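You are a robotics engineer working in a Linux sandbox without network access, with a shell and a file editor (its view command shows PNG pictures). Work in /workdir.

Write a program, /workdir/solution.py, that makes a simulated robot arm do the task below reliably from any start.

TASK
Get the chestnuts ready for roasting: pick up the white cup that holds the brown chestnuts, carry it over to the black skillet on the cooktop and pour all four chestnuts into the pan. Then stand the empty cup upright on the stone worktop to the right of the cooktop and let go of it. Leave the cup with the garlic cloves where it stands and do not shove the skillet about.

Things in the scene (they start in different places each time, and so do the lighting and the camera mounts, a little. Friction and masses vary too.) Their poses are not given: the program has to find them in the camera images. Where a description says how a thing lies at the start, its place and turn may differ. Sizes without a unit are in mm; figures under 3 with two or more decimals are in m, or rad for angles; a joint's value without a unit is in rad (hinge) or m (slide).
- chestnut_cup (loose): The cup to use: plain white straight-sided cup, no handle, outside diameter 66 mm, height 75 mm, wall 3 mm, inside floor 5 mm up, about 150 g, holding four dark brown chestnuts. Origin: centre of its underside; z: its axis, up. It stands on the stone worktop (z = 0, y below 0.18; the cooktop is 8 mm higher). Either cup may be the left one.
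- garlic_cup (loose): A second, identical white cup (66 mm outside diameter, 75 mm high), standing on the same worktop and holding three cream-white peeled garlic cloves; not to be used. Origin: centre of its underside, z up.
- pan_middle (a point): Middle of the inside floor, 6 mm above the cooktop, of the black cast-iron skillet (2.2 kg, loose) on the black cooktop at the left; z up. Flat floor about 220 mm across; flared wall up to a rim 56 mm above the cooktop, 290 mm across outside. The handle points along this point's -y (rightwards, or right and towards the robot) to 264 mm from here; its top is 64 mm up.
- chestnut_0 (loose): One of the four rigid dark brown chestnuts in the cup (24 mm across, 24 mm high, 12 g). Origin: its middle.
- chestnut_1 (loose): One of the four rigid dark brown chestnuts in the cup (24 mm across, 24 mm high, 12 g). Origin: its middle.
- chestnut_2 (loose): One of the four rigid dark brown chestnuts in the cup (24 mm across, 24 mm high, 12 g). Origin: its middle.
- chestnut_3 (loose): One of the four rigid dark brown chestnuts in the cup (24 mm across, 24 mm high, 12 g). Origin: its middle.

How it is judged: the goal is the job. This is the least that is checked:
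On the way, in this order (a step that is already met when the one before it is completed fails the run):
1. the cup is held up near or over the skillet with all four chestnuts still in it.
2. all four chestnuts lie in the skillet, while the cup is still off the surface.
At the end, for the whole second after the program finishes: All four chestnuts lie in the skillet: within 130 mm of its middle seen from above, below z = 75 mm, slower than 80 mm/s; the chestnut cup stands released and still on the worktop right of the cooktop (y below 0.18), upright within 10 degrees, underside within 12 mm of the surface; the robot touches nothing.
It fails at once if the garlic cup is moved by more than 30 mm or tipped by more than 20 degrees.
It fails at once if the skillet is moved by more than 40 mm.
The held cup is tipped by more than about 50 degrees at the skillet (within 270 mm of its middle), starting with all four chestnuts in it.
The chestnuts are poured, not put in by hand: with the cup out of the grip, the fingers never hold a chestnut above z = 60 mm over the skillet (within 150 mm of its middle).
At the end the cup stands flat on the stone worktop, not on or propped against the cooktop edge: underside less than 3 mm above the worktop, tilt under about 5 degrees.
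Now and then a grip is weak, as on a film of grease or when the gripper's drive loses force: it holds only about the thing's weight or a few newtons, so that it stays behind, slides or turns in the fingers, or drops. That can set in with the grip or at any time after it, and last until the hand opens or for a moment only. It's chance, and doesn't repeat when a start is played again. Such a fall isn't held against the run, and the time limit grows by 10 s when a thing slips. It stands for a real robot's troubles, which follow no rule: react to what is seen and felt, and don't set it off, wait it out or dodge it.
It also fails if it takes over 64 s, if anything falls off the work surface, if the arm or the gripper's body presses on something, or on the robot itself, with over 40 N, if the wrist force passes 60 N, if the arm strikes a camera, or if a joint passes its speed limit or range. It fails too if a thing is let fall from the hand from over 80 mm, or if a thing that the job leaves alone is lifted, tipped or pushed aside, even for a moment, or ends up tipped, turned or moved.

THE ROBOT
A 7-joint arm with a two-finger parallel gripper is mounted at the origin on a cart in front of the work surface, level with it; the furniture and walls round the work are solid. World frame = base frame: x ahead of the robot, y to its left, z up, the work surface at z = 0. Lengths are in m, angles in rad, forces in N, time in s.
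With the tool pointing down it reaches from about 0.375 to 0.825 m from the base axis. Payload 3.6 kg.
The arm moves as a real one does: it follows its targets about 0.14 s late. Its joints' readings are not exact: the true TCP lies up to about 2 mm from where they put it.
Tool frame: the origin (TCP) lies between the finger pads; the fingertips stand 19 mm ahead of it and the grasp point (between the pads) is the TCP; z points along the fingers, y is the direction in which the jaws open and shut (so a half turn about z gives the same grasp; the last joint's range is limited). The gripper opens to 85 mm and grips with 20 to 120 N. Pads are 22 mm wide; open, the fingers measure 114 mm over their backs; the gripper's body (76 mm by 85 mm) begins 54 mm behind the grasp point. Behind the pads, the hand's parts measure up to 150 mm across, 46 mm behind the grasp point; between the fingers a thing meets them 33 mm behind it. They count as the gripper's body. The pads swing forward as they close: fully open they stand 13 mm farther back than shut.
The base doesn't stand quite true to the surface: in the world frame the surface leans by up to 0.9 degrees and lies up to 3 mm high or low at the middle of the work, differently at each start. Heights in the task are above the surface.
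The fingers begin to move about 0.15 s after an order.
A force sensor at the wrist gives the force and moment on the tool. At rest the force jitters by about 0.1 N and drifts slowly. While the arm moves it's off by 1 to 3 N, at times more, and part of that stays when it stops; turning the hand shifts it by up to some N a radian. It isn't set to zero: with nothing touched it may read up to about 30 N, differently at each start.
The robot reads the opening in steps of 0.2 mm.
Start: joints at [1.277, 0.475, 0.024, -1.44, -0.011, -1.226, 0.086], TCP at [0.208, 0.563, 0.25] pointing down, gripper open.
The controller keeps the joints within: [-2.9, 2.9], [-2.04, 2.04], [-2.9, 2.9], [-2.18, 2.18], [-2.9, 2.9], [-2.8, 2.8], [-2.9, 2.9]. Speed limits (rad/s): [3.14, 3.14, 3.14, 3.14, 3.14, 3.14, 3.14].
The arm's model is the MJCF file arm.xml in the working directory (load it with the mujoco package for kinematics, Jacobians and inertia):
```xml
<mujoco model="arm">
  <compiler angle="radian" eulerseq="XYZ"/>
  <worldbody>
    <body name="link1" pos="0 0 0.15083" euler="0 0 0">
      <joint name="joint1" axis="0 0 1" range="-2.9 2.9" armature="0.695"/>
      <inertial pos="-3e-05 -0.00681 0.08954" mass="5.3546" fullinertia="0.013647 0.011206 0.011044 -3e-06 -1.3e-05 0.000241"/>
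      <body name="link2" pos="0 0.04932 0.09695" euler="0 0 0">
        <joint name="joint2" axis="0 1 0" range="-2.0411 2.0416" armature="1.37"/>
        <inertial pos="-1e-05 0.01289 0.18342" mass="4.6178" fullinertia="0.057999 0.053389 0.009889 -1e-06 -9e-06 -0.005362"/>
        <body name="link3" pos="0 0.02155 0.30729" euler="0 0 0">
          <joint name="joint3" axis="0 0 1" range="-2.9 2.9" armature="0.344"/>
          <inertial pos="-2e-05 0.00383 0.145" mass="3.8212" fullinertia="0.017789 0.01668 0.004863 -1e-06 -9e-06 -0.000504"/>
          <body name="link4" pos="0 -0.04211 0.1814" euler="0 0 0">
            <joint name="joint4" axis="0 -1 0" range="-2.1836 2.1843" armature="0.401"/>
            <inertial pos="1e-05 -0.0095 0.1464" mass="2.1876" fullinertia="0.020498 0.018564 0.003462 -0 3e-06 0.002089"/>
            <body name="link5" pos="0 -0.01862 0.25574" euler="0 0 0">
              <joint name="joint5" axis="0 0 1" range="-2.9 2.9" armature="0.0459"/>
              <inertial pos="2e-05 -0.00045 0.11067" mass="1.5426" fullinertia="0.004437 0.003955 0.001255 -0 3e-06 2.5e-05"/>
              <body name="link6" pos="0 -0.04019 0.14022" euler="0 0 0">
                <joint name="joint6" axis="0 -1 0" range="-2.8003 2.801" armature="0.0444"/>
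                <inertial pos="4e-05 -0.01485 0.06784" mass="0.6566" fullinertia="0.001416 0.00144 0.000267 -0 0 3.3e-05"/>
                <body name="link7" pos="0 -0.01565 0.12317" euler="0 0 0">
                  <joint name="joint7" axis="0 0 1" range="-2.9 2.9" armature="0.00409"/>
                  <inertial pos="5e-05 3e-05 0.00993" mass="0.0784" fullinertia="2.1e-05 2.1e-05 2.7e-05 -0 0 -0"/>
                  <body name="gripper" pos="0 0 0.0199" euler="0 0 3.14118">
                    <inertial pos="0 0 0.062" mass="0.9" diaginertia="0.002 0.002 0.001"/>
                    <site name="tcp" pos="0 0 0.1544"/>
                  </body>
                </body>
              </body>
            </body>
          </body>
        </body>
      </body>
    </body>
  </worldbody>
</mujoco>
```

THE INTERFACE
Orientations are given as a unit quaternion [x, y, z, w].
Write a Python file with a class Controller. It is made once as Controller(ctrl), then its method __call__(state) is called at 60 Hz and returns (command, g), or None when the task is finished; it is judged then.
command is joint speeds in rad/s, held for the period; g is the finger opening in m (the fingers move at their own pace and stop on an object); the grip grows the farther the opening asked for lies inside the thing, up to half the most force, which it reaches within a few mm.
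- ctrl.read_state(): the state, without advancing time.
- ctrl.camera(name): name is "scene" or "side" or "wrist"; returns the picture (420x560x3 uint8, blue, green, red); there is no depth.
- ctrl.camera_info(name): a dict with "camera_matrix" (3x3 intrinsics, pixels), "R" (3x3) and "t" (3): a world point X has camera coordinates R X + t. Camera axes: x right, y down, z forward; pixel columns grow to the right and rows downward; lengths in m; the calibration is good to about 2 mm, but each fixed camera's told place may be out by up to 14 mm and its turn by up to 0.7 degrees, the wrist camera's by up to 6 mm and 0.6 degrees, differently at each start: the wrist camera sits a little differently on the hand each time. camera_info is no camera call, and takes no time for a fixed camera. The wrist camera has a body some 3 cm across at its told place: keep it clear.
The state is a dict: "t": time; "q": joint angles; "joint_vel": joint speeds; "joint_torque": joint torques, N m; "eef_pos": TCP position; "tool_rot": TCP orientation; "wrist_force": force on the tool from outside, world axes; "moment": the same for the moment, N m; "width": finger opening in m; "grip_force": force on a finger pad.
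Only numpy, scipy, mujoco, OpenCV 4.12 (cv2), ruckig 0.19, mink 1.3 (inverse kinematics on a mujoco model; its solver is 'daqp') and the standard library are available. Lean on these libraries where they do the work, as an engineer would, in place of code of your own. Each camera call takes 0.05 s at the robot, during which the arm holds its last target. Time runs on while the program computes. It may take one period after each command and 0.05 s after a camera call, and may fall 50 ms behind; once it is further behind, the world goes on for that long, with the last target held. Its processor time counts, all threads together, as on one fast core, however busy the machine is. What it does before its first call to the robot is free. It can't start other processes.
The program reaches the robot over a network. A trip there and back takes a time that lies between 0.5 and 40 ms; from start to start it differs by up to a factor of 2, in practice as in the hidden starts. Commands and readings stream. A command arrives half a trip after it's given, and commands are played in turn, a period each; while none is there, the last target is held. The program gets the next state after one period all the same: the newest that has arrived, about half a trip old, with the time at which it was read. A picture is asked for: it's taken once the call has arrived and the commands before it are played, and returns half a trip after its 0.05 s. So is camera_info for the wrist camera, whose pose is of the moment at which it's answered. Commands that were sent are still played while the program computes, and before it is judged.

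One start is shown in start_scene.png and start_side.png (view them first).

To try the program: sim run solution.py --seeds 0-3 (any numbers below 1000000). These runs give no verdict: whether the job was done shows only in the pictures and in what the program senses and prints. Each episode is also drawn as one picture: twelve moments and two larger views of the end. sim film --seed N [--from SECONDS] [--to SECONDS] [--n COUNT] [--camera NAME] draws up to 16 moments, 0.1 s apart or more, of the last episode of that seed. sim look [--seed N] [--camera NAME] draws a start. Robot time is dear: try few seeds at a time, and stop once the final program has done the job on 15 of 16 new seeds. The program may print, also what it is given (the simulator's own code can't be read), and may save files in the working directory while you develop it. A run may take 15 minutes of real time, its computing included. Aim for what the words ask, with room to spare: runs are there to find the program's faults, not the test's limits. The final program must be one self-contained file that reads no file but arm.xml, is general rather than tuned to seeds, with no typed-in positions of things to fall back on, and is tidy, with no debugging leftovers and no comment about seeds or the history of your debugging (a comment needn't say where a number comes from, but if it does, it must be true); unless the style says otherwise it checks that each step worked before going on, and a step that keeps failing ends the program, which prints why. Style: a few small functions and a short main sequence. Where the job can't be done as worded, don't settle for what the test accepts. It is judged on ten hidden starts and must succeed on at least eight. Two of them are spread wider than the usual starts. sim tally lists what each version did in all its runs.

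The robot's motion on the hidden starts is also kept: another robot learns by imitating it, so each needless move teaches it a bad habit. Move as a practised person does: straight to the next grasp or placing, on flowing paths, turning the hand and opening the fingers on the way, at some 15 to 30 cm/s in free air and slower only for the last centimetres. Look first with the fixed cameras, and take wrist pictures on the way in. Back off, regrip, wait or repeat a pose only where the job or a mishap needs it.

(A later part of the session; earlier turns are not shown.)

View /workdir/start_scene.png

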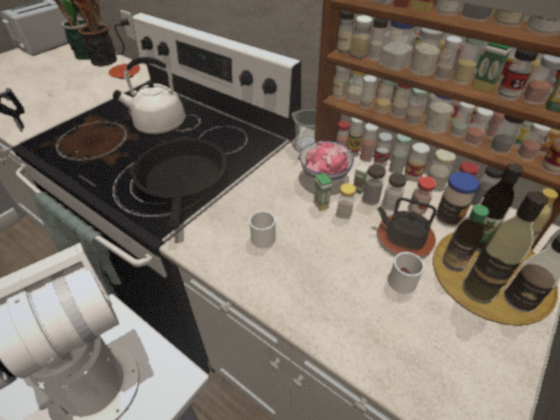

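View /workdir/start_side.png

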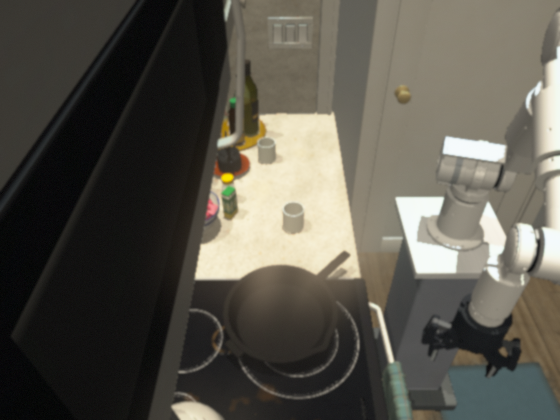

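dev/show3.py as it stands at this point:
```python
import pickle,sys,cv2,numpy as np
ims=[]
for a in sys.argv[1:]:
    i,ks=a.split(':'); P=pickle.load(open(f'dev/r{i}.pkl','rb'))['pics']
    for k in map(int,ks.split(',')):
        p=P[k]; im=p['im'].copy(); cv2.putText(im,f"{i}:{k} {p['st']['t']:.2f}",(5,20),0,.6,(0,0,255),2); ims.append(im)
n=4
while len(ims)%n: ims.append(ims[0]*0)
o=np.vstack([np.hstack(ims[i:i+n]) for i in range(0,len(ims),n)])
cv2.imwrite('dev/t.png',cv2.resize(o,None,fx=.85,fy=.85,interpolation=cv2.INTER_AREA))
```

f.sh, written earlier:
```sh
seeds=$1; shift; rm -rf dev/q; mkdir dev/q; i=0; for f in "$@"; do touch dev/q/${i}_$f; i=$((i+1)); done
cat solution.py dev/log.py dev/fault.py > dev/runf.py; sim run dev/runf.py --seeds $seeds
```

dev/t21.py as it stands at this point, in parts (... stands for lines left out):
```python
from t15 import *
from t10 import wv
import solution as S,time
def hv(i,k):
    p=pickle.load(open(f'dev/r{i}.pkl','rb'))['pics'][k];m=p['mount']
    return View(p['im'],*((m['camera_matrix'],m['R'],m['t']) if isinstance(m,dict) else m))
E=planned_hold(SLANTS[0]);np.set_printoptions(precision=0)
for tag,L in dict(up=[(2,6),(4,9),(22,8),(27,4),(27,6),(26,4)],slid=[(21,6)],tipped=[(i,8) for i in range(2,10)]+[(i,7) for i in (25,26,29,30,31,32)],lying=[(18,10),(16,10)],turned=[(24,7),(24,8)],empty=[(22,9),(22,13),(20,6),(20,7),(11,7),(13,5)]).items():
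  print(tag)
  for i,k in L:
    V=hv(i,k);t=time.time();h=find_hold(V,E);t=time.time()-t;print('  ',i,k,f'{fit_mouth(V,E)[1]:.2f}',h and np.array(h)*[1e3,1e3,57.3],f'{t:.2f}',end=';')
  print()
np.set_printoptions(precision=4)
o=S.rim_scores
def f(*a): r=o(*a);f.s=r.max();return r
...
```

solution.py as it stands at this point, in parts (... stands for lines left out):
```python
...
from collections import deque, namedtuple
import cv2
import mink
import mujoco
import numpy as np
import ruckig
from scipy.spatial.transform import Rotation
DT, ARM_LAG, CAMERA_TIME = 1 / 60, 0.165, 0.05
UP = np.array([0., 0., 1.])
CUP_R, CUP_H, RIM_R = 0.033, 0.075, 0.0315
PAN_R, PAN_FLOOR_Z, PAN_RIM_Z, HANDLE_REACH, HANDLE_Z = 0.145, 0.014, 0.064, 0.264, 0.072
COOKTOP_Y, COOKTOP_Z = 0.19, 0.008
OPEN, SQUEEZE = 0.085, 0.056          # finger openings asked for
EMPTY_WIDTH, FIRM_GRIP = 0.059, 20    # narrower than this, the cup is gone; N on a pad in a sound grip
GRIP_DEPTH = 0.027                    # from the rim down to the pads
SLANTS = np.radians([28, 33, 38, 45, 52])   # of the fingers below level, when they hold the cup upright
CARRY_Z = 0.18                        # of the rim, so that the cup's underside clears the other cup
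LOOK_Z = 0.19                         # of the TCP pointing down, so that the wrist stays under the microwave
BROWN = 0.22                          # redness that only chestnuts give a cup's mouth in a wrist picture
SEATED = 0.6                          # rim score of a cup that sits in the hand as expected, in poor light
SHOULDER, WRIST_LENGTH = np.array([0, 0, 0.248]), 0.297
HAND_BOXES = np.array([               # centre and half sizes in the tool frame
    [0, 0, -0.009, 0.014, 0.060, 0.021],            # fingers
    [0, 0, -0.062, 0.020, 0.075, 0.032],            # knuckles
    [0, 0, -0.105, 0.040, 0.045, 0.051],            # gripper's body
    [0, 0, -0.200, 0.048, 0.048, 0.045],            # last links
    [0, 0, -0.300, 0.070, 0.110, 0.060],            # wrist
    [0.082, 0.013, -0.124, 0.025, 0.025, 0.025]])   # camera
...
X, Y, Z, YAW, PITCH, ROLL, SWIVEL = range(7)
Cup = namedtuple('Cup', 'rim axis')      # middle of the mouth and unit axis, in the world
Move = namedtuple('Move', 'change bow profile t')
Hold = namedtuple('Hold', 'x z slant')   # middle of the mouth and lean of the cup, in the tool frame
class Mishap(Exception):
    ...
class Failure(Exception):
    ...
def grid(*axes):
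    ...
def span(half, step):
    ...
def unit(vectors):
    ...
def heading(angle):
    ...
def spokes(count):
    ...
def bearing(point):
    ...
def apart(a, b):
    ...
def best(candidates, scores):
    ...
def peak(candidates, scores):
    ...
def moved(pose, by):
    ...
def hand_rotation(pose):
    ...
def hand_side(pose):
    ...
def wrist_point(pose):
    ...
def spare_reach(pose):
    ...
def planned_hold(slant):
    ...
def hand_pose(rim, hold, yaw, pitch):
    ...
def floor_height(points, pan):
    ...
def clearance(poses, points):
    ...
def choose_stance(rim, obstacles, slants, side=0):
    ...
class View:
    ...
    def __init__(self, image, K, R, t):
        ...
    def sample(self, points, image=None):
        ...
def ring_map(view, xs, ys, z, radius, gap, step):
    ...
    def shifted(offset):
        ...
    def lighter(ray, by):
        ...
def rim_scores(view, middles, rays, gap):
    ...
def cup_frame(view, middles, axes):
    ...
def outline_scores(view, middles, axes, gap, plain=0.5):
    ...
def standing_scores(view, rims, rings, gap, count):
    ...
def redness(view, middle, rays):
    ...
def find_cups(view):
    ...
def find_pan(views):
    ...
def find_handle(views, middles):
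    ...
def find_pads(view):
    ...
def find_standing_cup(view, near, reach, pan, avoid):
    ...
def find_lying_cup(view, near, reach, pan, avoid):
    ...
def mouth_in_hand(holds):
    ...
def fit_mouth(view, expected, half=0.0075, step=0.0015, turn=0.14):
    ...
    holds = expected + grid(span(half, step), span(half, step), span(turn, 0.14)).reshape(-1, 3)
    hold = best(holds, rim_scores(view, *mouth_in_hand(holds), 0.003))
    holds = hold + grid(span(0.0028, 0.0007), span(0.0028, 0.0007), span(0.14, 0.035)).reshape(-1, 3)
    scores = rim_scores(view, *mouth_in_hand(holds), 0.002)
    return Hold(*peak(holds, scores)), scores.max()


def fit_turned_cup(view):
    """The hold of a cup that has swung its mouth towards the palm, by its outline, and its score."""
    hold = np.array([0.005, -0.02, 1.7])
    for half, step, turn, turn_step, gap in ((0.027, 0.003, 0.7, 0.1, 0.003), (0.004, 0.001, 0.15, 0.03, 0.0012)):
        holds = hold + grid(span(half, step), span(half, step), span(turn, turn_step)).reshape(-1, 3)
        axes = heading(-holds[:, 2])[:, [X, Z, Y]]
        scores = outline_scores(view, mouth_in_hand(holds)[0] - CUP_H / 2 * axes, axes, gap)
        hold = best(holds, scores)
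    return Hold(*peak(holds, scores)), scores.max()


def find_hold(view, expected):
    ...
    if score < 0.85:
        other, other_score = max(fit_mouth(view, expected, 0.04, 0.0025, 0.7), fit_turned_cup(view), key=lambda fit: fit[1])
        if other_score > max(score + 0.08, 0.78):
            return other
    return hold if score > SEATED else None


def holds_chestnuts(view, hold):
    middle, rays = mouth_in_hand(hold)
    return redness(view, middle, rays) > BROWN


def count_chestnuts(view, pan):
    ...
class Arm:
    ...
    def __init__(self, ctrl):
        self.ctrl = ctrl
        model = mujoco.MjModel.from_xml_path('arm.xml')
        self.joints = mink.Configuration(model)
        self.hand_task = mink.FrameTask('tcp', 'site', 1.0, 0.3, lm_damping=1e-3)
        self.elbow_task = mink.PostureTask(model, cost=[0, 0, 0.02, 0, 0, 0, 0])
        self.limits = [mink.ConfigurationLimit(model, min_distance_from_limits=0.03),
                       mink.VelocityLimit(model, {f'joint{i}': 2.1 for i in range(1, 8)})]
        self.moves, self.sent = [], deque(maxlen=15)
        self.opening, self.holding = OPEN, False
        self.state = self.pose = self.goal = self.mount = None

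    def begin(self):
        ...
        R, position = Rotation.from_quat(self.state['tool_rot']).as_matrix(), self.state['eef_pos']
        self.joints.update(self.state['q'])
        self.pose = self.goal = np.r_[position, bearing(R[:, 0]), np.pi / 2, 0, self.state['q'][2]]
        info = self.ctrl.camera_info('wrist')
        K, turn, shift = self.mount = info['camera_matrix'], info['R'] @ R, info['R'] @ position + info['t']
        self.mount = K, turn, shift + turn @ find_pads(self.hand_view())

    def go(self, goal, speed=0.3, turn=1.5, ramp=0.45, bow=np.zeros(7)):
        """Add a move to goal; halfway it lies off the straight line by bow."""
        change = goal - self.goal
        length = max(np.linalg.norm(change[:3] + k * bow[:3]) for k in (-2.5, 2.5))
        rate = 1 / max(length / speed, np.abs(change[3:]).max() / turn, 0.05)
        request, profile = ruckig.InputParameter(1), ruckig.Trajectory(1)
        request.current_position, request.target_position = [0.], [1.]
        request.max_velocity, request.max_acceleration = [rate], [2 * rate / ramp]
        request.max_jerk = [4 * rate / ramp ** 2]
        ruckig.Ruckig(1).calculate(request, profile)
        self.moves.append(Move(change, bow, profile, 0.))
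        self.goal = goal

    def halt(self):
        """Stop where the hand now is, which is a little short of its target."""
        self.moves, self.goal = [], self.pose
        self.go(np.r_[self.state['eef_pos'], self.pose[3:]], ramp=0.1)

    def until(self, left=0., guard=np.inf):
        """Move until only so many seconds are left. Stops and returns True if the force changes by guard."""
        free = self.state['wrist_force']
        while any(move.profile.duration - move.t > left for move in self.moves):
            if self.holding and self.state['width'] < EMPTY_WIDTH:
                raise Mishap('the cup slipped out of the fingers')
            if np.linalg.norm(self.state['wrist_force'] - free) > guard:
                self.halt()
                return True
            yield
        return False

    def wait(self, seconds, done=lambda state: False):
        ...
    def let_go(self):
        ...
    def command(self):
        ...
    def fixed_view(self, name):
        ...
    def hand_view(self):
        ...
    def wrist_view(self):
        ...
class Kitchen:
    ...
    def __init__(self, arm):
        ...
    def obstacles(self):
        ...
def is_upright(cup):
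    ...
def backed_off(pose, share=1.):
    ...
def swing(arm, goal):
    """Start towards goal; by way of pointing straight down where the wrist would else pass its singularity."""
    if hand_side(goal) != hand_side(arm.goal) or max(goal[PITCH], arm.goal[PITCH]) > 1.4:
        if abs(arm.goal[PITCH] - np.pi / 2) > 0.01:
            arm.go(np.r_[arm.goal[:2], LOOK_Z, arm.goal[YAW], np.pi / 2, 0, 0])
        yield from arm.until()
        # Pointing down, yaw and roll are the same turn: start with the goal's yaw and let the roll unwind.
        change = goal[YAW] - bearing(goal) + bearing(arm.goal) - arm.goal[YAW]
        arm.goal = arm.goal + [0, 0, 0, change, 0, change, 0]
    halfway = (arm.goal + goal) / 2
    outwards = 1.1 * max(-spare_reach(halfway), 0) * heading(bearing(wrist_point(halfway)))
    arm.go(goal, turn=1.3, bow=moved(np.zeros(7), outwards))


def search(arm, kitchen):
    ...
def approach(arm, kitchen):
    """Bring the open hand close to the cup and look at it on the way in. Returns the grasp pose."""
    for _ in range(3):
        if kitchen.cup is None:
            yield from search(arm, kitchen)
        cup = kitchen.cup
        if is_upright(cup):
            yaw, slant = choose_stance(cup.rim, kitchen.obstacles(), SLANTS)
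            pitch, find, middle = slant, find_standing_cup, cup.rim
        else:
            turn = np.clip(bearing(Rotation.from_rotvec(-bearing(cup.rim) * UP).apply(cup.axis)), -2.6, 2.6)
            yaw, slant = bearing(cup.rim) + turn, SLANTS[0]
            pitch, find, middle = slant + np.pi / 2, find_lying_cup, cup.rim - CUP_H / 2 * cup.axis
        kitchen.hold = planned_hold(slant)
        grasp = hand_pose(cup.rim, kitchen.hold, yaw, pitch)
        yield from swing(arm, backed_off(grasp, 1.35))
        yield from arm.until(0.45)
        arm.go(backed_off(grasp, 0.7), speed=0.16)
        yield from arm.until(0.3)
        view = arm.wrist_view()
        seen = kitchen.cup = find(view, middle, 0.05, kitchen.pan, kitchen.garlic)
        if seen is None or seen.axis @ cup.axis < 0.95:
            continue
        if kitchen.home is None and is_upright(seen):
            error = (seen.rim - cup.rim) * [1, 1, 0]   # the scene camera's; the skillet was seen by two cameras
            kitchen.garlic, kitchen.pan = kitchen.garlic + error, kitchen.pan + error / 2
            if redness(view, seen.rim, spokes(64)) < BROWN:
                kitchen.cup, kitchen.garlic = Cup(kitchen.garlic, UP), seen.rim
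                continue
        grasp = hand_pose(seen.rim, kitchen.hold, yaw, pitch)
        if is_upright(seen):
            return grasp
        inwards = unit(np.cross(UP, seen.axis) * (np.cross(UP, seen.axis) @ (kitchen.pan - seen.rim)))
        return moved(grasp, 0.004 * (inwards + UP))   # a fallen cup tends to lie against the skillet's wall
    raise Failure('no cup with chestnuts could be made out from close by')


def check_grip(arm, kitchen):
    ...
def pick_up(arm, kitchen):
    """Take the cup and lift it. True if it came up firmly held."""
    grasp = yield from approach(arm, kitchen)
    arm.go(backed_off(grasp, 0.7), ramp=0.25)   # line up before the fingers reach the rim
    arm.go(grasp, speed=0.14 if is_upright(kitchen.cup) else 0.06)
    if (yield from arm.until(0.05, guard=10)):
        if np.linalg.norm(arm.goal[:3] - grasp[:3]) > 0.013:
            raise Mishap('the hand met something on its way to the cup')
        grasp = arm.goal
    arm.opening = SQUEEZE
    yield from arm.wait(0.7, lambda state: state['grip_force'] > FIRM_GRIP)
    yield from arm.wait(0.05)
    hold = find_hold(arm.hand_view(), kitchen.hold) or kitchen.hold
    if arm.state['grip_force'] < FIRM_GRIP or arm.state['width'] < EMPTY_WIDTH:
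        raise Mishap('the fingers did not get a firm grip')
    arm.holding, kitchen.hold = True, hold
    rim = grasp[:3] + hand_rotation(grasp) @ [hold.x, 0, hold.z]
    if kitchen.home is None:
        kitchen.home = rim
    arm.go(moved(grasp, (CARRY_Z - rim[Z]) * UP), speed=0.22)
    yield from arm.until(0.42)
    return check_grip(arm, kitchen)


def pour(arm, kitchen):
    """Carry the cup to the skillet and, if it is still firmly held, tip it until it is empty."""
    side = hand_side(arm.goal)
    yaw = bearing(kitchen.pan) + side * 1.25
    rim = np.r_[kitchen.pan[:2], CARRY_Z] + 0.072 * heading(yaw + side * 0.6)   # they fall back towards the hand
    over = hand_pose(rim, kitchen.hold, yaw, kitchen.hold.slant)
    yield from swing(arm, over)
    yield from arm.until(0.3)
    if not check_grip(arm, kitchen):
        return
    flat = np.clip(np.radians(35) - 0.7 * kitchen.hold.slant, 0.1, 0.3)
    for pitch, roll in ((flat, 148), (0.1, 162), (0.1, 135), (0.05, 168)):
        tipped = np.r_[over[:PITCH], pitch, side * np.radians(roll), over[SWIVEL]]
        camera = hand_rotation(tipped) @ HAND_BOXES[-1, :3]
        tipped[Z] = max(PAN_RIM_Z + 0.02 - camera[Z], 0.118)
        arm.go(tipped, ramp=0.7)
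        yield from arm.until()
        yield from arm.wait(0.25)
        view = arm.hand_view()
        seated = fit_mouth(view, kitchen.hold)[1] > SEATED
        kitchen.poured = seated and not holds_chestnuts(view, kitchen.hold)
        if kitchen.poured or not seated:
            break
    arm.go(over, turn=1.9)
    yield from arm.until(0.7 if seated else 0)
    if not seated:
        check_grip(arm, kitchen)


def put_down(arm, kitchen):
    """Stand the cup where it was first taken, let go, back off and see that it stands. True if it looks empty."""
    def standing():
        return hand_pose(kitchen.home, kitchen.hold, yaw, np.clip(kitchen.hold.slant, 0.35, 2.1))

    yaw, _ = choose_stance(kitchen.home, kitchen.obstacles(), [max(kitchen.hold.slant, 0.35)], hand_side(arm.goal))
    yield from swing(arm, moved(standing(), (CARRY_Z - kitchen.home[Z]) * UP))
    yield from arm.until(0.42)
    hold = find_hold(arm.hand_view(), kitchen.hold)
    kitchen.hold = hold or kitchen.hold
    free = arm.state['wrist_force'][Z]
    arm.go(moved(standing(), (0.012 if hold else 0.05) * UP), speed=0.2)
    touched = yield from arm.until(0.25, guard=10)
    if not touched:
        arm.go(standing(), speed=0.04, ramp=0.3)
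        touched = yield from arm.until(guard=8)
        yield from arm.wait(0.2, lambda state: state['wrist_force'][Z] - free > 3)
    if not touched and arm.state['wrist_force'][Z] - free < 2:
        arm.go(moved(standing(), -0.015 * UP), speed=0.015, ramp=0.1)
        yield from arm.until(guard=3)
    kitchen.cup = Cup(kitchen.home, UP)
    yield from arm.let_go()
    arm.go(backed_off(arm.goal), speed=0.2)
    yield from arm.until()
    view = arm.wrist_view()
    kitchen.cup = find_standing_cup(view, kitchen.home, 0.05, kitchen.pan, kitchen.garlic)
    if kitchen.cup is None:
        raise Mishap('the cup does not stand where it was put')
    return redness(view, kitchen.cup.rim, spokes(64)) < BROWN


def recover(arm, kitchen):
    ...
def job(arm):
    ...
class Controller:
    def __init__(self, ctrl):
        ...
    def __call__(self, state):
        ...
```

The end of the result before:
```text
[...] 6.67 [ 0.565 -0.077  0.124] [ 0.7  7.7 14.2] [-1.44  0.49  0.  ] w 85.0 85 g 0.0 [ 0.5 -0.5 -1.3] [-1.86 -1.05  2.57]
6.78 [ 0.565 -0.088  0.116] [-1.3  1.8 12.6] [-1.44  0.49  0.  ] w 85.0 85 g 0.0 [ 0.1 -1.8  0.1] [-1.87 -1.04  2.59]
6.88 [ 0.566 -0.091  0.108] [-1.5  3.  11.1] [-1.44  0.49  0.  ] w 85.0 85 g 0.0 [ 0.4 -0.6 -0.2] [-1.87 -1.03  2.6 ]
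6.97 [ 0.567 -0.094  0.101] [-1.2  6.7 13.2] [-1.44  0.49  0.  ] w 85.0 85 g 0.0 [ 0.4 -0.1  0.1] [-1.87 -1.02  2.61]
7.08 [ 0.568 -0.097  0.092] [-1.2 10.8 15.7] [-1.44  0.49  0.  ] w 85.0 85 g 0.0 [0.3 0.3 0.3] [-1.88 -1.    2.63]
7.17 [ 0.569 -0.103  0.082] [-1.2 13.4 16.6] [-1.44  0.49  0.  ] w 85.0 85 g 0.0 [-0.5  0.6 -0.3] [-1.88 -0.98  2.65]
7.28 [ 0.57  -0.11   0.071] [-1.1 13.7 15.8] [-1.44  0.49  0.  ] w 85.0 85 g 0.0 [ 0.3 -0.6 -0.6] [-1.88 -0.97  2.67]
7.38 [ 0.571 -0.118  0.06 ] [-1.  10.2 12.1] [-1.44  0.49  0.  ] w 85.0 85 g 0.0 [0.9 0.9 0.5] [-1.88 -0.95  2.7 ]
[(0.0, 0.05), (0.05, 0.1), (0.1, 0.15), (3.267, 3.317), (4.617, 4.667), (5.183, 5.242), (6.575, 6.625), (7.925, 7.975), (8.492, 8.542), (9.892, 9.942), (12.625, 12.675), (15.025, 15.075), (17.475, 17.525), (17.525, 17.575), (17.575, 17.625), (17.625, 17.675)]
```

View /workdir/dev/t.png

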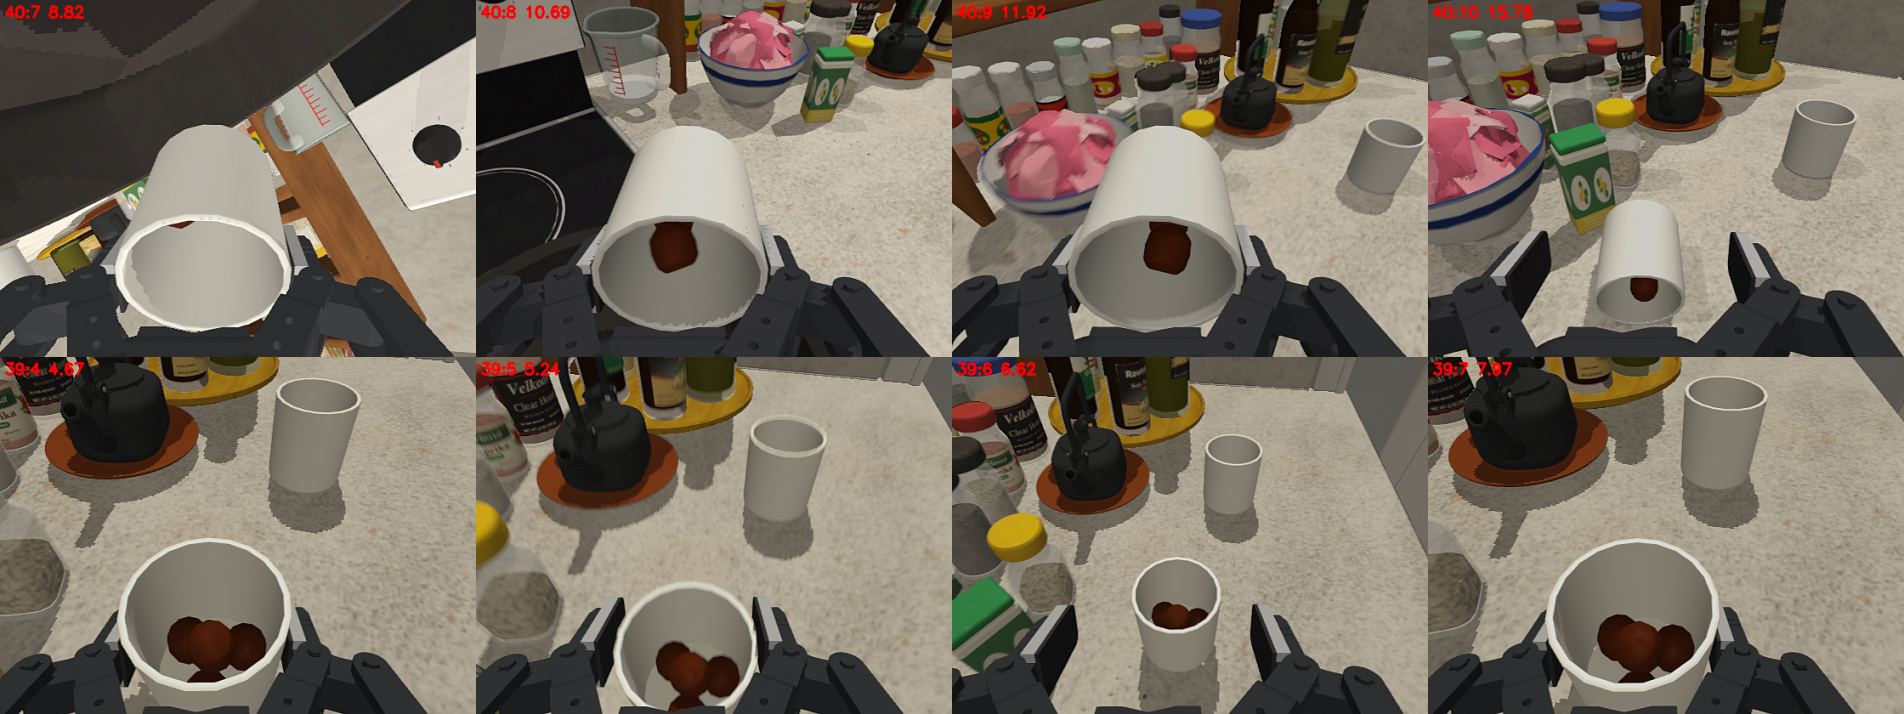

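```bash
cd /workdir; python - <<'E'
exec(open('dev/ed.py').read())
between("def fit_turned_cup","def holds_chestnuts",'''def held_outline_scores(view, holds, gap):
    axes = heading(-holds[:, 2])[:, [X, Z, Y]]
    return outline_scores(view, mouth_in_hand(holds)[0] - CUP_H / 2 * axes, axes, gap)


def fit_turned_cup(view):
    """The hold of a cup that has swung its mouth towards the palm, by its outline, and its score."""
    hold = np.array([0.005, -0.02, 1.7])
    for half, step, turn, turn_step, gap in ((0.027, 0.003, 0.7, 0.1, 0.003), (0.004, 0.001, 0.15, 0.03, 0.0012)):
        holds = hold + grid(span(half, step), span(half, step), span(turn, turn_step)).reshape(-1, 3)
        scores = held_outline_scores(view, holds, gap)
        hold = best(holds, scores)
    return Hold(*peak(holds, scores)), scores.max()


def find_hold(view, expected):
    """How the cup sits between the pads, or None. The search widens only if it isn't about as expected."""
    hold, score = fit_mouth(view, expected)
    if score < 0.85:
        # A rim looks the same when mirrored about the line of sight: the outline tells the two apart.
        far = fit_mouth(view, expected, 0.04, 0.0025, 0.7)
        x, z, slant = far[0]
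        mirrored = Hold(x, z, 2 * np.arctan2(z - view.eye[Z], view.eye[X] - x) - slant)
        fits = far, fit_mouth(view, mirrored), fit_turned_cup(view)
        holds = np.array([other for other, other_score in fits if other_score > max(score + 0.08, 0.78)])
        if len(holds):
            return Hold(*best(holds, held_outline_scores(view, holds, 0.003)))
    return hold if score > SEATED else None


''')
rep('''    def until(self, left=0., guard=np.inf):
        """Move until only so many seconds are left. Stops and returns True if the force changes by guard."""''','''    def until(self, left=0., guard=np.inf, grip=0.):
        """Move until only so many seconds are left.

        Stops and returns True if the wrist force changes by guard, or the force on the pads falls below grip.
        """''')
rep("- free) > guard:","- free) > guard or self.state['grip_force'] < grip:")
rep('''    yield from arm.until(0.42)
    return check_grip(arm, kitchen)''','''    weak = yield from arm.until(0.42, grip=FIRM_GRIP)
    return not weak and check_grip(arm, kitchen)''')
rep('''    yield from arm.until(0.3)
    if not check_grip(arm, kitchen):''','''    weak = yield from arm.until(0.3, grip=FIRM_GRIP)
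    if weak or not check_grip(arm, kitchen):''')
rep('''    yield from swing(arm, moved(standing(), (CARRY_Z - kitchen.home[Z]) * UP))
    yield from arm.until(0.42)
''','''    if apart(arm.goal, standing()) > 0.02 or abs(arm.goal[PITCH] - standing()[PITCH]) > 0.3:
        yield from swing(arm, moved(standing(), (CARRY_Z - kitchen.home[Z]) * UP))
        yield from arm.until(0.42)
    else:
        yaw = arm.goal[YAW]
''')
rep("    arm.go(moved(standing(), (0.012 if hold else 0.05) * UP), speed=0.2)\n","    last = np.clip(arm.goal[Z] - standing()[Z], 0, 0.012 if hold else 0.05)   # the stretch to be taken slowly\n    arm.go(moved(standing(), last * UP), speed=0.2)\n")
save()
E
sed -i 's/turned=\[(24,7),(24,8)\]/turned=[(24,7),(24,8),(40,7),(40,8),(40,9)]/; s/slid=\[(21,6)\]/slid=[(21,6),(39,5),(42,5),(41,5),(41,6),(37,5)]/' dev/t21.py; OMP_NUM_THREADS=1 python dev/t21.py | head -12
```

```text
up
   2 6 0.96 [ 23. -14.  27.] 0.01;   4 9 0.91 [ 24. -16.  30.] 0.01;   22 8 0.99 [ 24. -13.  29.] 0.01;   27 4 0.79 [ 28. -17.  24.] 0.19;   27 6 0.79 [ 26. -19.  25.] 0.15;   26 4 0.98 [ 25. -16.  28.] 0.01;
slid
   21 6 0.80 [ 7. -6. 27.] 0.15;   39 5 0.69 [-11.  -3.  78.] 0.15;   42 5 0.67 [-7.  0. 28.] 0.15;   41 5 0.65 [-9.  4. 25.] 0.15;   41 6 0.62 [-11.   6.  29.] 0.15;   37 5 0.70 [-6. -2. 26.] 0.15;
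tipped
   2 8 0.70 [ 24. -16.  31.] 0.15;   3 8 0.72 [ 23. -14.  36.] 0.15;   4 8 0.78 [ 24. -18.  31.] 0.15;   5 8 0.91 [ 22. -14.  33.] 0.01;   6 8 0.83 [ 22. -16.  31.] 0.15;   7 8 0.85 [ 24. -12.  30.] 0.01;   8 8 0.85 [ 23. -16.  29.] 0.15;   9 8 0.77 [ 21. -16.  36.] 0.14;   25 7 0.84 [ 25. -18.  29.] 0.15;   26 7 0.71 [ 24. -16.  33.] 0.14;   29 7 0.79 [ 24. -21.  32.] 0.15;   30 7 0.83 [ 25. -16.  30.] 0.15;   31 7 0.76 [ 26. -17.  33.] 0.14;   32 7 0.75 [ 24. -20.  31.] 0.15;
lying
   18 10 0.74 [ 23. -12.  30.] 0.14;   16 10 0.82 [24. -9. 28.] 0.17;
turned
   24 7 0.48 [  2. -25. 123.] 0.14;   24 8 0.52 [  1. -24. 119.] 0.15;   40 7 0.53 [  1. -23. 106.] 0.14;   40 8 0.57 [  0. -22. 104.] 0.14;   40 9 0.59 [  2. -24. 105.] 0.16;
empty
   22 9 0.65 [ 17. -23.  19.] 0.15;   22 13 0.57 None 0.15;   20 6 0.58 None 0.16;   20 7 0.52 None 0.16;   11 7 0.41 None 0.15;   13 5 0.62 [ 16. -18.  31.] 0.14;
```

```bash
cd /workdir; python - <<'E'
exec(open('dev/ed.py').read())
rep("held_outline_scores(view, holds, 0.003)))","held_outline_scores(view, holds, 0.003) - 0.15 * abs(holds[:, 2] - expected.slant)))")
rep("            return Hold(*best(holds, held_outline_scores(view, holds, 0.003) - 0.15 * abs(holds[:, 2] - expected.slant)))","            turned = abs(holds[:, 2] - expected.slant)\n            return Hold(*best(holds, held_outline_scores(view, holds, 0.003) - 0.15 * turned))")
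rep("SEATED = 0.6 ","SEATED = 0.63")
save()
E
OMP_NUM_THREADS=1 python dev/t21.py | sed -n '3,4p;9,10p';  bash dev/f.sh 33,36,37,38,39,40 roll_2.0_2.2_0.3 roll_2.0_2.2_0.3 z_0.06_1.7_30 y_0.1_1.6_30 roll_1.2_1.7_30 z_0_1.9_30 | grep -v drawn
```

```text
slid
   21 6 0.80 [ 7. -6. 27.] 0.17;   39 5 0.69 [-5. -3. 24.] 0.18;   42 5 0.67 [-7.  0. 28.] 0.23;   41 5 0.65 [-9.  4. 25.] 0.22;   41 6 0.62 [-11.   6.  29.] 0.18;   37 5 0.70 [-6. -2. 26.] 0.18;
turned
   24 7 0.48 [  2. -25. 123.] 0.23;   24 8 0.52 [  1. -24. 119.] 0.16;   40 7 0.53 [  1. -23. 106.] 0.15;   40 8 0.57 [  0. -22. 104.] 0.15;   40 9 0.59 [  2. -24. 105.] 0.15;
seed 33: ran (30.04 s, 0.23 s of it while the program computed)
  peaks (forces smoothed over 0.04 s; joint_speed as a share of its limit): {'wrist_N': 10.92, 'joint_speed': 1.02}
  printed:
    FAULT ['roll', '2.0', '2.2', '0.3']
      standing [ 0.5933 -0.0258  0.0699] 1.0
       mouth 1.00  hold [ 24.5223 -18.8958  28.2389]
       mouth 1.00  hold [ 24.6889 -19.1465  27.8894]
       mouth 1.00  hold [ 24.89   -19.4222  27.8081]
    fault at 7.8417
       mouth 0.52   mouth 0.61   mouth 0.90   mouth 0.96  hold [  1.8377 -20.3135 101.8077]
       mouth 0.98  hold [  3.2629 -22.1667 101.8369]
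      standing [ 0.5926 -0.0262  0.0714] 1.0
    The cup shifted in the fingers or did not empty: taking it anew.
      standing [ 0.5922 -0.0326  0.0692] 1.0
       mouth 1.00  hold [ 24.5857 -20.5249  27.2716]
       mouth 1.00  hold [ 24.5387 -20.5577  27.413 ]
       mouth 1.00  hold [ 24.6162 -20.756   27.329 ]
       mouth 0.84   mouth 1.00  hold [ 24.6224 -20.8821  27.8072]
      standing [ 0.594  -0.0236  0.071 ] 1.0
    The chestnuts are in the skillet and the cup stands on the worktop.
    log 46
seed 36: ran (28.67 s, 0.16 s of it while the program computed)
  peaks (forces smoothed over 0.04 s; joint_speed as a share of its limit): {'wrist_N': 6.89, 'joint_speed': 0.59}
  printed:
    FAULT ['y', '0.1', '1.6', '30']
      standing [ 0.5623 -0.2834  0.0753] 1.0
       mouth 0.97  hold [ 25.1644 -19.6871  27.3643]
       mouth 0.98  hold [ 25.0972 -19.6406  27.4948]
    fault at 7.975
       mouth 1.00  hold [ 25.2769 -20.4133  27.2739]
      standing [ 0.5633 -0.2826  0.0755] 1.0
    The cup shifted in the fingers or did not empty: taking it anew.
      standing [ 0.5628 -0.2827  0.0762] 1.0
       mouth 0.99  hold [ 24.3683 -18.3024  27.5382]
       mouth 1.00  hold [ 24.4252 -18.3856  27.5863]
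       mouth 1.00  hold [ 24.5751 -18.5758  27.0667]
       mouth 0.79   mouth 0.91  hold [ 24.3776 -18.8415  28.5724]
      standing [ 0.5601 -0.2846  0.0781] 0.93
    The chestnuts are in the skillet and the cup stands on the worktop.
    log 45
seed 37: ran (18.66 s, 1.67 s of it while the program computed)
  peaks (forces smoothed over 0.04 s; joint_speed as a share of its limit): {'wrist_N': 6.69, 'joint_speed': 0.46}
  printed:
    FAULT ['roll', '2.0', '2.2', '0.3']
      standing [ 0.4199 -0.1239  0.0746] 1.0
       mouth 0.96  hold [ 23.3242 -18.8878  29.0637]
       mouth 0.97  hold [ 22.7533 -18.7972  30.2121]
       mouth 1.00  hold [ 23.1871 -18.8752  28.319 ]
    fault at 8.15
    At 8.7 s the cup slipped out of the fingers: trying again.
      standing None 0.45
      lying None
      standing None 0.39
      lying None
      standing None 0.45
      lying None
      standing None 0.36
      lying None
    Giving up: the cup is not to be seen standing or lying near the hand.
    log 43
seed 38: ran (25.51 s, 0.18 s of it while the program computed)
  peaks (forces smoothed over 0.04 s; joint_speed as a share of its limit): {'wrist_N': 6.01, 'joint_speed': 0.59}
  printed:
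    FAULT ['z', '0.06', '1.7', '30']
      standing [ 0.5836 -0.3795  0.0783] 0.99
       mouth 0.98  hold [ 25.47   -17.4563  27.9031]
    fault at 6.45
       mouth 0.99  hold [ 25.5789 -18.2619  27.5213]
      standing [ 0.586  -0.3793  0.0783] 1.0
    The cup shifted in the fingers or did not empty: taking it anew.
      standing [ 0.5859 -0.3797  0.0776] 0.99
       mouth 1.00  hold [ 24.8622 -19.6508  27.7291]
       mouth 0.99  hold [ 24.7409 -19.7908  27.1186]
       mouth 0.98  hold [ 25.5731 -20.4068  26.4466]
       mouth 0.75   mouth 0.99  hold [ 24.6503 -20.2919  28.5147]
      standing [ 0.5815 -0.3833  0.0795] 0.92
    The chestnuts are in the skillet and the cup stands on the worktop.
    log 44
seed 39: ran (18.02 s, 0.08 s of it while the program computed)
  peaks (forces smoothed over 0.04 s; joint_speed as a share of its limit): {'wrist_N': 6.45, 'joint_speed': 0.58}
  printed:
    FAULT ['roll', '1.2', '1.7', '30']
      standing [ 0.4067 -0.1961  0.0726] 0.99
       mouth 1.00  hold [ 24.4533 -17.2115  28.1042]
       mouth 1.00  hold [ 24.2864 -17.2054  28.5569]
       mouth 1.00  hold [ 24.3276 -17.2091  28.1734]
    fault at 9.1083
       mouth 0.81   mouth 0.99  hold [ 22.269  -18.8459  35.5943]
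      standing [ 0.4023 -0.1995  0.0732] 0.97
    The chestnuts are in the skillet and the cup stands on the worktop.
    log 47
seed 40: ran (23.82 s, 0.18 s of it while the program computed)
  peaks (forces smoothed over 0.04 s; joint_speed as a share of its limit): {'wrist_N': 6.28, 'joint_speed': 0.6}
  printed:
    FAULT ['z', '0', '1.9', '30']
      standing [ 0.4748 -0.3688  0.0744] 1.0
       mouth 0.90  hold [ 27.3126 -19.9451  26.0002]
    fault at 5.5917
       mouth 0.91  hold [ 27.2049 -19.3444  25.5879]
      standing [ 0.4763 -0.3689  0.077 ] 1.0
    The cup shifted in the fingers or did not empty: taking it anew.
      standing [ 0.4762 -0.3698  0.0754] 0.99
       mouth 0.92  hold [ 25.1271 -19.226   26.2111]
       mouth 0.91  hold [ 25.0013 -19.3336  25.5459]
       mouth 0.89  hold [ 25.7484 -20.3297  24.1798]
       mouth 0.70   mouth 0.83   mouth 0.83   mouth 0.76  hold [ 25.2633 -20.2974  26.6932]
      standing [ 0.4757 -0.3698  0.0774] 0.97
    The chestnuts are in the skillet and the cup stands on the worktop.
    log 48
6 run
```

```bash
cd /workdir; python - <<'E'
import pickle,numpy as np
np.set_printoptions(precision=2,suppress=True,linewidth=200)
L=pickle.load(open('dev/r46.pkl','rb'));V=np.array([s['joint_vel'] for s in L['st']]);k,j=np.unravel_index(abs(V).argmax(),V.shape);print(j)
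for i in range(k-30,k+12,2): print(round(L['st'][i]['t'],3),V[i],L['cmd'][i][0],L['pose'][i][3:],L['st'][i]['q'][[5,6]])
E
python dev/show3.py 43:7,8,-1,-2
```

View /workdir/dev/t.png

```text
6
11.142 [-0.16 -0.23  0.12  0.03  0.26  0.19 -0.43] [-0.47 -0.61  0.3   0.15  0.88  0.47 -1.25] [-0.67  0.62  0.   -0.26] [-0.95  2.55]
11.175 [-0.22 -0.31  0.16  0.05  0.38  0.26 -0.62] [-0.56 -0.65  0.34  0.2   1.08  0.51 -1.47] [-0.67  0.66  0.   -0.25] [-0.94  2.53]
11.208 [-0.29 -0.4   0.2   0.08  0.52  0.32 -0.82] [-0.62 -0.66  0.38  0.26  1.29  0.5  -1.69] [-0.67  0.7   0.   -0.24] [-0.93  2.5 ]
11.242 [-0.37 -0.48  0.24  0.12  0.68  0.37 -1.01] [-0.68 -0.65  0.4   0.33  1.48  0.46 -1.87] [-0.67  0.75  0.   -0.23] [-0.92  2.48]
11.275 [-0.44 -0.54  0.28  0.16  0.86  0.41 -1.18] [-0.72 -0.61  0.41  0.39  1.65  0.39 -2.02] [-0.67  0.8   0.   -0.21] [-0.91  2.44]
11.308 [-0.52 -0.58  0.31  0.21  1.04  0.42 -1.39] [-0.79 -0.57  0.47  0.44  1.75  0.27 -2.1 ] [-0.67  0.85  0.   -0.2 ] [-0.9  2.4]
11.342 [-0.58 -0.6   0.34  0.26  1.22  0.42 -1.58] [-0.92 -0.55  0.6   0.47  1.76  0.12 -2.1 ] [-0.67  0.9   0.   -0.19] [-0.88  2.35]
11.375 [-0.65 -0.6   0.38  0.31  1.37  0.37 -1.73] [-1.01 -0.51  0.69  0.5   1.78 -0.   -2.1 ] [-0.67  0.95  0.   -0.17] [-0.87  2.29]
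11.408 [-0.72 -0.59  0.44  0.36  1.49  0.3  -1.85] [-1.07 -0.46  0.73  0.53  1.81 -0.12 -2.1 ] [-0.67  1.    0.   -0.16] [-0.86  2.23]
11.442 [-0.81 -0.57  0.51  0.4   1.58  0.22 -1.93] [-1.1  -0.4   0.74  0.57  1.84 -0.22 -2.1 ] [-0.67  1.05  0.   -0.14] [-0.85  2.17]
11.475 [-0.89 -0.54  0.57  0.44  1.65  0.12 -1.99] [-1.09 -0.33  0.7   0.62  1.87 -0.3  -2.1 ] [-0.67  1.1   0.   -0.13] [-0.84  2.1 ]
11.508 [-0.95 -0.5   0.62  0.48  1.71  0.02 -2.03] [-1.06 -0.25  0.62  0.67  1.91 -0.4  -2.1 ] [-0.67  1.15  0.   -0.12] [-0.84  2.04]
11.542 [-1.   -0.45  0.64  0.52  1.76 -0.   -2.02] [-0.99 -0.17  0.49  0.73  1.95 -0.49 -2.1 ] [-0.67  1.2   0.   -0.1 ] [-0.84  1.97]
11.575 [-1.02 -0.4   0.64  0.57  1.8  -0.16 -2.06] [-0.9  -0.08  0.33  0.78  2.   -0.58 -2.1 ] [-0.67  1.25  0.   -0.09] [-0.84  1.9 ]
11.608 [-1.02 -0.33  0.6   0.61  1.85 -0.27 -2.09] [-0.73  0.02  0.09  0.85  2.05 -0.67 -2.1 ] [-0.67  1.3   0.   -0.08] [-0.85  1.83]
11.642 [-0.99 -0.26  0.53  0.66  1.89 -0.36 -2.11] [-0.49  0.13 -0.25  0.91  2.1  -0.73 -2.1 ] [-0.67  1.35  0.   -0.06] [-0.86  1.76]
11.675 [-0.92 -0.18  0.4   0.72  1.93 -0.45 -2.08] [-0.27  0.21 -0.53  0.92  2.07 -0.78 -2.  ] [-0.67  1.39  0.   -0.05] [-0.87  1.69]
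11.708 [-0.81 -0.09  0.22  0.77  1.98 -0.54 -2.09] [-0.82  0.06  0.34  0.65  1.31 -0.79 -1.31] [-0.67  1.43  0.   -0.04] [-0.89  1.62]
11.742 [-0.73 -0.02  0.1   0.8   1.93 -0.63 -2.01] [-0.71  0.08  0.31  0.57  1.1  -0.73 -1.08] [-0.67  1.47  0.   -0.03] [-0.91  1.55]
11.775 [-0.72  0.01  0.12  0.76  1.79 -0.7  -1.83] [-0.59  0.09  0.26  0.48  0.88 -0.63 -0.85] [-0.67  1.5   0.   -0.02] [-0.93  1.49]
11.808 [-0.73 -0.01  0.16  0.72  1.6  -0.76 -1.62] [-0.45  0.09  0.19  0.36  0.65 -0.49 -0.61] [-0.67  1.53  0.   -0.01] [-0.96  1.43]
```

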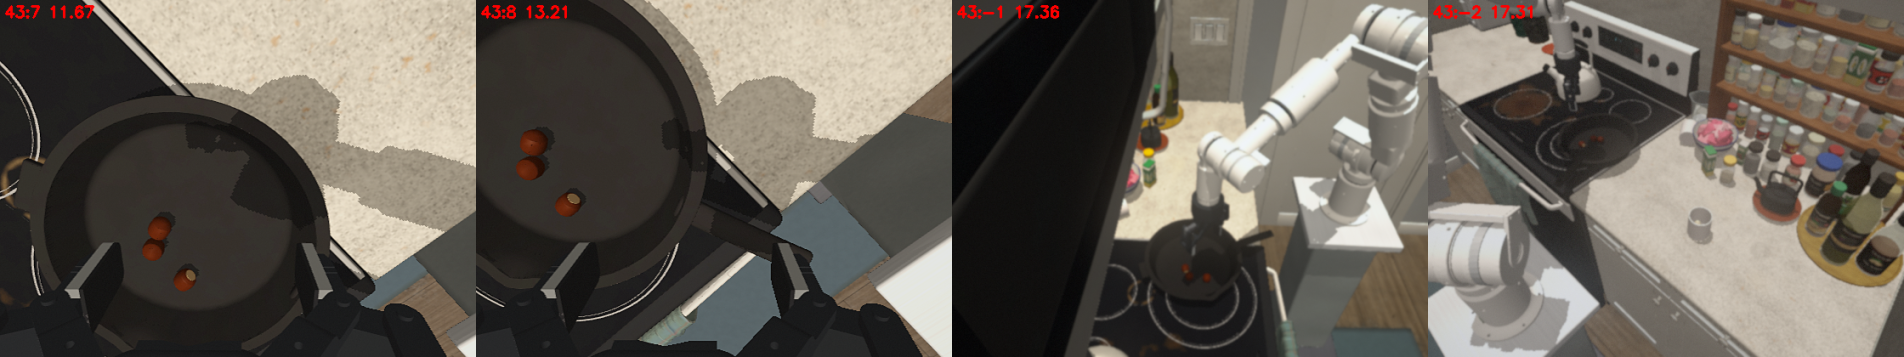

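```bash
cd /workdir; python - <<'E'
import pickle,numpy as np
np.set_printoptions(precision=2,suppress=True,linewidth=200)
for n in (46,42,23,24):
  L=pickle.load(open(f'dev/r{n}.pkl','rb'));C=np.array([c[0] for c in L['cmd']]);t=np.array([s['t'] for s in L['st']]);q=np.array([s['q'] for s in L['st']])
  V=np.array([s['joint_vel'] for s in L['st']])
  D=np.diff(q,axis=0)/np.maximum(np.diff(t),1e-3)[:,None];k,j=np.unravel_index(abs(D).argmax(),D.shape);print(n,abs(C).max(0),abs(V).max(0),abs(D).max(0),t[k])
  k=abs(np.diff(C,axis=0)).max(1).argmax();print(t[k],C[k],C[k+1])
E
sim film --seed 37 --from 8.2 --to 10.4 --n 12 --camera side
```

```text
46 [1.1  0.66 0.87 0.92 2.1  0.82 2.1 ] [1.02 0.6  0.78 0.8  1.98 0.79 2.11] [1.03 0.61 0.78 0.8  1.98 0.77 2.11] 11.5917
11.675 [-0.27  0.21 -0.53  0.92  2.07 -0.78 -2.  ] [-0.86  0.05  0.35  0.69  1.41 -0.82 -1.42]
42 [0.8  0.47 0.01 0.57 0.7  0.49 1.85] [0.81 0.44 0.26 0.53 0.63 0.38 2.3 ] [0.81 0.44 0.2  0.53 0.63 0.38 1.87] 15.9083
6.1583 [ 0.04 -0.46  0.   -0.   -0.26  0.    0.54] [ 0.01 -0.01  0.   -0.   -0.01  0.   -0.01]
23 [2.26 0.63 2.4  0.78 2.4  1.05 2.4 ] [1.96 0.58 1.54 0.73 2.31 0.82 2.89] [1.95 0.57 1.52 0.73 2.31 0.83 2.48] 14.625
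14.6917 [-0.83 -0.07  1.48 -0.1  -1.26 -0.34  1.2 ] [ 0.21  0.16  0.01  0.19 -0.45 -0.35  0.46]
24 [1.19 0.7  0.82 0.79 2.37 0.93 2.4 ] [1.13 0.66 0.48 0.73 2.2  0.81 2.44] [1.14 0.66 0.49 0.73 2.2  0.81 2.51] 33.1833
33.1167 [ 0.16 -0.1   0.82  0.24 -2.37 -0.49  2.4 ] [ 0.71  0.08  0.01  0.42 -1.82 -0.67  1.89]
picture: /workdir/pics/part_2_37.png
```

View /workdir/pics/part_2_37.png

```bash
cd /workdir; python - <<'E'
import pickle,numpy as np
np.set_printoptions(precision=2,suppress=True,linewidth=200)
for n,a,b in ((46,7.9,8.4),(42,15.8,16.05),(23,14.4,14.8)):
  L=pickle.load(open(f'dev/r{n}.pkl','rb'));print(n)
  print([(round(s['t'],2),round(float(s['joint_vel'][6]),2),round(float(c[0][6]),2),round(s['grip_force'])) for s,c in zip(L['st'],L['cmd']) if a<s['t']<b])
E
```

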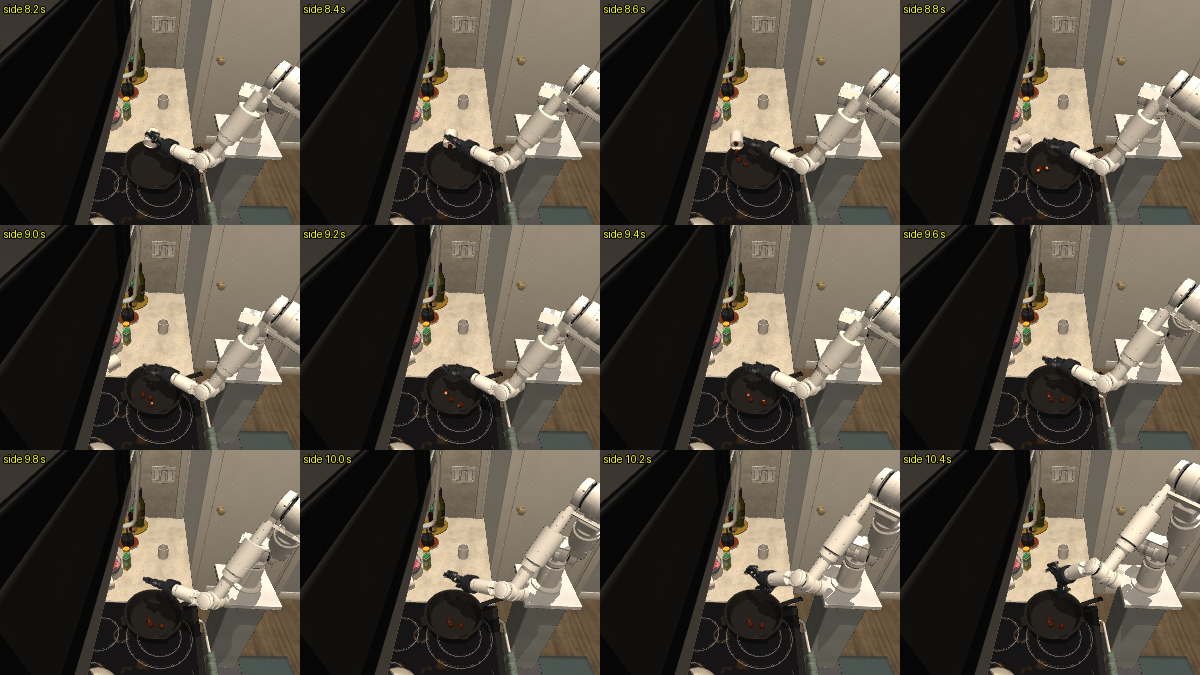

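```text
46
[(7.91, -1.37, -1.38, 68), (7.92, -1.37, -1.37, 68), (7.94, -1.37, -1.36, 68), (7.96, -1.37, -1.34, 68), (7.97, -1.38, -1.32, 68), (7.99, -1.37, -1.3, 68), (8.01, -1.41, -1.28, 12), (8.03, -1.4, -1.25, 0), (8.04, -1.39, -1.22, 1), (8.06, -1.41, -1.19, 1), (8.07, -1.3, -1.15, 2), (8.09, -1.31, -1.11, 1), (8.11, -1.19, -1.07, 1), (8.12, -1.17, -1.03, 1), (8.14, -1.32, -0.98, 1), (8.16, -1.31, -0.92, 3), (8.18, -1.23, -0.87, 2), (8.19, -1.09, -0.81, 1), (8.21, -1.19, -0.75, 0), (8.22, -1.11, -0.68, 1), (8.24, -1.54, -0.62, 4), (8.26, -0.98, -0.56, 0), (8.28, -0.76, -0.5, 1), (8.29, -1.61, -0.45, 3), (8.31, -0.69, -0.39, 33), (8.32, -1.02, -0.35, 66), (8.34, -0.87, -0.3, 65), (8.36, -0.71, -0.26, 65), (8.38, -0.66, -0.22, 65), (8.39, -0.6, -0.18, 65)]
42
[(15.81, -1.75, -1.74, 66), (15.82, -1.75, -1.75, 66), (15.84, -1.75, -1.75, 66), (15.86, -1.72, -1.76, 11), (15.88, -1.53, -1.77, 0), (15.89, -2.3, -1.78, 2), (15.91, -1.66, -1.79, 1), (15.93, -1.65, -1.8, 1), (15.94, -1.78, -1.81, 1), (15.96, -1.77, -1.82, 1), (15.97, -1.76, -1.83, 1), (15.99, -1.75, -1.85, 23), (16.01, -1.67, -1.85, 70), (16.02, -1.7, -1.85, 69), (16.04, -1.94, -1.83, 69)]
23
[(14.41, 2.31, 2.4, 0), (14.43, 2.33, 2.4, 0), (14.44, 2.34, 2.4, 0), (14.46, 2.36, 2.4, 0), (14.47, 2.33, 2.4, 0), (14.49, 2.39, 2.4, 0), (14.51, 2.36, 2.4, 0), (14.53, 2.39, 2.4, 0), (14.54, 2.37, 2.4, 0), (14.56, 2.37, 2.4, 0), (14.57, 2.2, 2.4, 0), (14.59, 2.89, 2.38, 0), (14.61, 2.1, 2.26, 0), (14.62, 2.49, 2.24, 0), (14.64, 2.47, 2.17, 0), (14.66, 2.33, 1.88, 0), (14.68, 2.35, 1.73, 0), (14.69, 2.35, 1.2, 0), (14.71, 2.3, 0.46, 0), (14.72, 2.17, 0.37, 0), (14.74, 2.06, 0.29, 0), (14.76, 1.9, 0.22, 0), (14.78, 1.72, 0.16, 0), (14.79, 1.48, 0.11, 0)]
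```

```bash
cd /workdir; python - <<'E'
exec(open('dev/ed.py').read())
rep("0.072 * heading(yaw + side * 0.6)","0.052 * heading(yaw + side * 0.55)")
rep("arm.go(np.r_[arm.goal[:2], LOOK_Z, arm.goal[YAW], np.pi / 2, 0, 0])","arm.go(np.r_[arm.goal[:2], LOOK_Z, arm.goal[YAW], np.pi / 2, 0, 0], turn=0.9)")
rep("turn=1.6)","turn=1.1)")
rep("turn=1.5, ramp","turn=1.4, ramp")
rep("turn=1.9)","turn=1.7)")
rep("': 2.1 for","': 2.0 for")
rep("PAN_RIM_Z + 0.02 - camera[Z], 0.118)","PAN_RIM_Z + 0.022 - camera[Z], 0.12)   # low, with the camera above the rim")
save()
E
awk 'length>120{print FNR": "length}' solution.py; OMP_NUM_THREADS=1 python dev/kin.py | head -14; sim run solution.py --seeds 2000-2007
```

```text
seed [  0.    14.95 149.5  284.05 299.  ]
t [12.22 12.82 14.97 18.1  19.1 ]
relyaw [-114.49 -104.46  -64.65   74.56   99.41]
slant [28. 28. 28. 28. 33.]
err [0.03 0.03 0.04 0.06 0.06]
vmax [1.52 1.57 1.67 1.79 1.85]
j4 [1.68 1.87 1.98 2.07 2.1 ]
j7 [2.43 2.5  2.72 2.81 2.83]
j6min [0.77 0.85 0.96 1.05 1.19]
pan [5.22 5.28 7.68 8.68 9.59]
camcentre [44.18 44.18 47.51 47.69 47.74]
garlic [ 12.05  26.2   62.5  291.73 384.75]
cup [30.07 31.39 33.77 36.32 36.37]
speed [0.3  0.3  0.31 0.32 0.33]
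seed 2000: ran (14.59 s)
  peaks (forces smoothed over 0.04 s; joint_speed as a share of its limit): {'wrist_N': 7.54, 'joint_speed': 0.84}
  printed:
    The chestnuts are in the skillet and the cup stands on the worktop.
seed 2001: ran (15.92 s)
  peaks (forces smoothed over 0.04 s; joint_speed as a share of its limit): {'wrist_N': 7.78, 'joint_speed': 0.49}
  printed:
    The chestnuts are in the skillet and the cup stands on the worktop.
seed 2002: ran (18.67 s)
  peaks (forces smoothed over 0.04 s; joint_speed as a share of its limit): {'wrist_N': 6.66, 'joint_speed': 0.53}
  printed:
    The chestnuts are in the skillet and the cup stands on the worktop.
seed 2003: ran (22.53 s)
  peaks (forces smoothed over 0.04 s; joint_speed as a share of its limit): {'wrist_N': 7.38, 'joint_speed': 0.5}
  printed:
    The cup shifted in the fingers or did not empty: taking it anew.
    The chestnuts are in the skillet and the cup stands on the worktop.
seed 2004: ran (20.36 s)
  peaks (forces smoothed over 0.04 s; joint_speed as a share of its limit): {'wrist_N': 6.22, 'joint_speed': 0.53}
  printed:
    The chestnuts are in the skillet and the cup stands on the worktop.
seed 2005: ran (18.29 s)
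  peaks (forces smoothed over 0.04 s; joint_speed as a share of its limit): {'wrist_N': 7.28, 'joint_speed': 0.52}
  printed:
    The chestnuts are in the skillet and the cup stands on the worktop.
seed 2006: ran (19.89 s)
  peaks (forces smoothed over 0.04 s; joint_speed as a share of its limit): {'wrist_N': 6.97, 'joint_speed': 0.53}
  printed:
    The chestnuts are in the skillet and the cup stands on the worktop.
seed 2007: ran (20.08 s, 0.06 s of it while the program computed)
  peaks (forces smoothed over 0.04 s; joint_speed as a share of its limit): {'wrist_N': 5.86, 'joint_speed': 0.52}
  printed:
    The chestnuts are in the skillet and the cup stands on the worktop.
seed 2000 drawn, picture: /workdir/pics/film_101_2000.png
seed 2001 drawn, picture: /workdir/pics/film_101_2001.png
seed 2002 drawn, picture: /workdir/pics/film_101_2002.png
seed 2003 drawn, picture: /workdir/pics/film_101_2003.png
seed 2004 drawn, picture: /workdir/pics/film_101_2004.png
seed 2005 drawn, picture: /workdir/pics/film_101_2005.png
seed 2006 drawn, picture: /workdir/pics/film_101_2006.png
seed 2007 drawn, picture: /workdir/pics/film_101_2007.png
8 run
```

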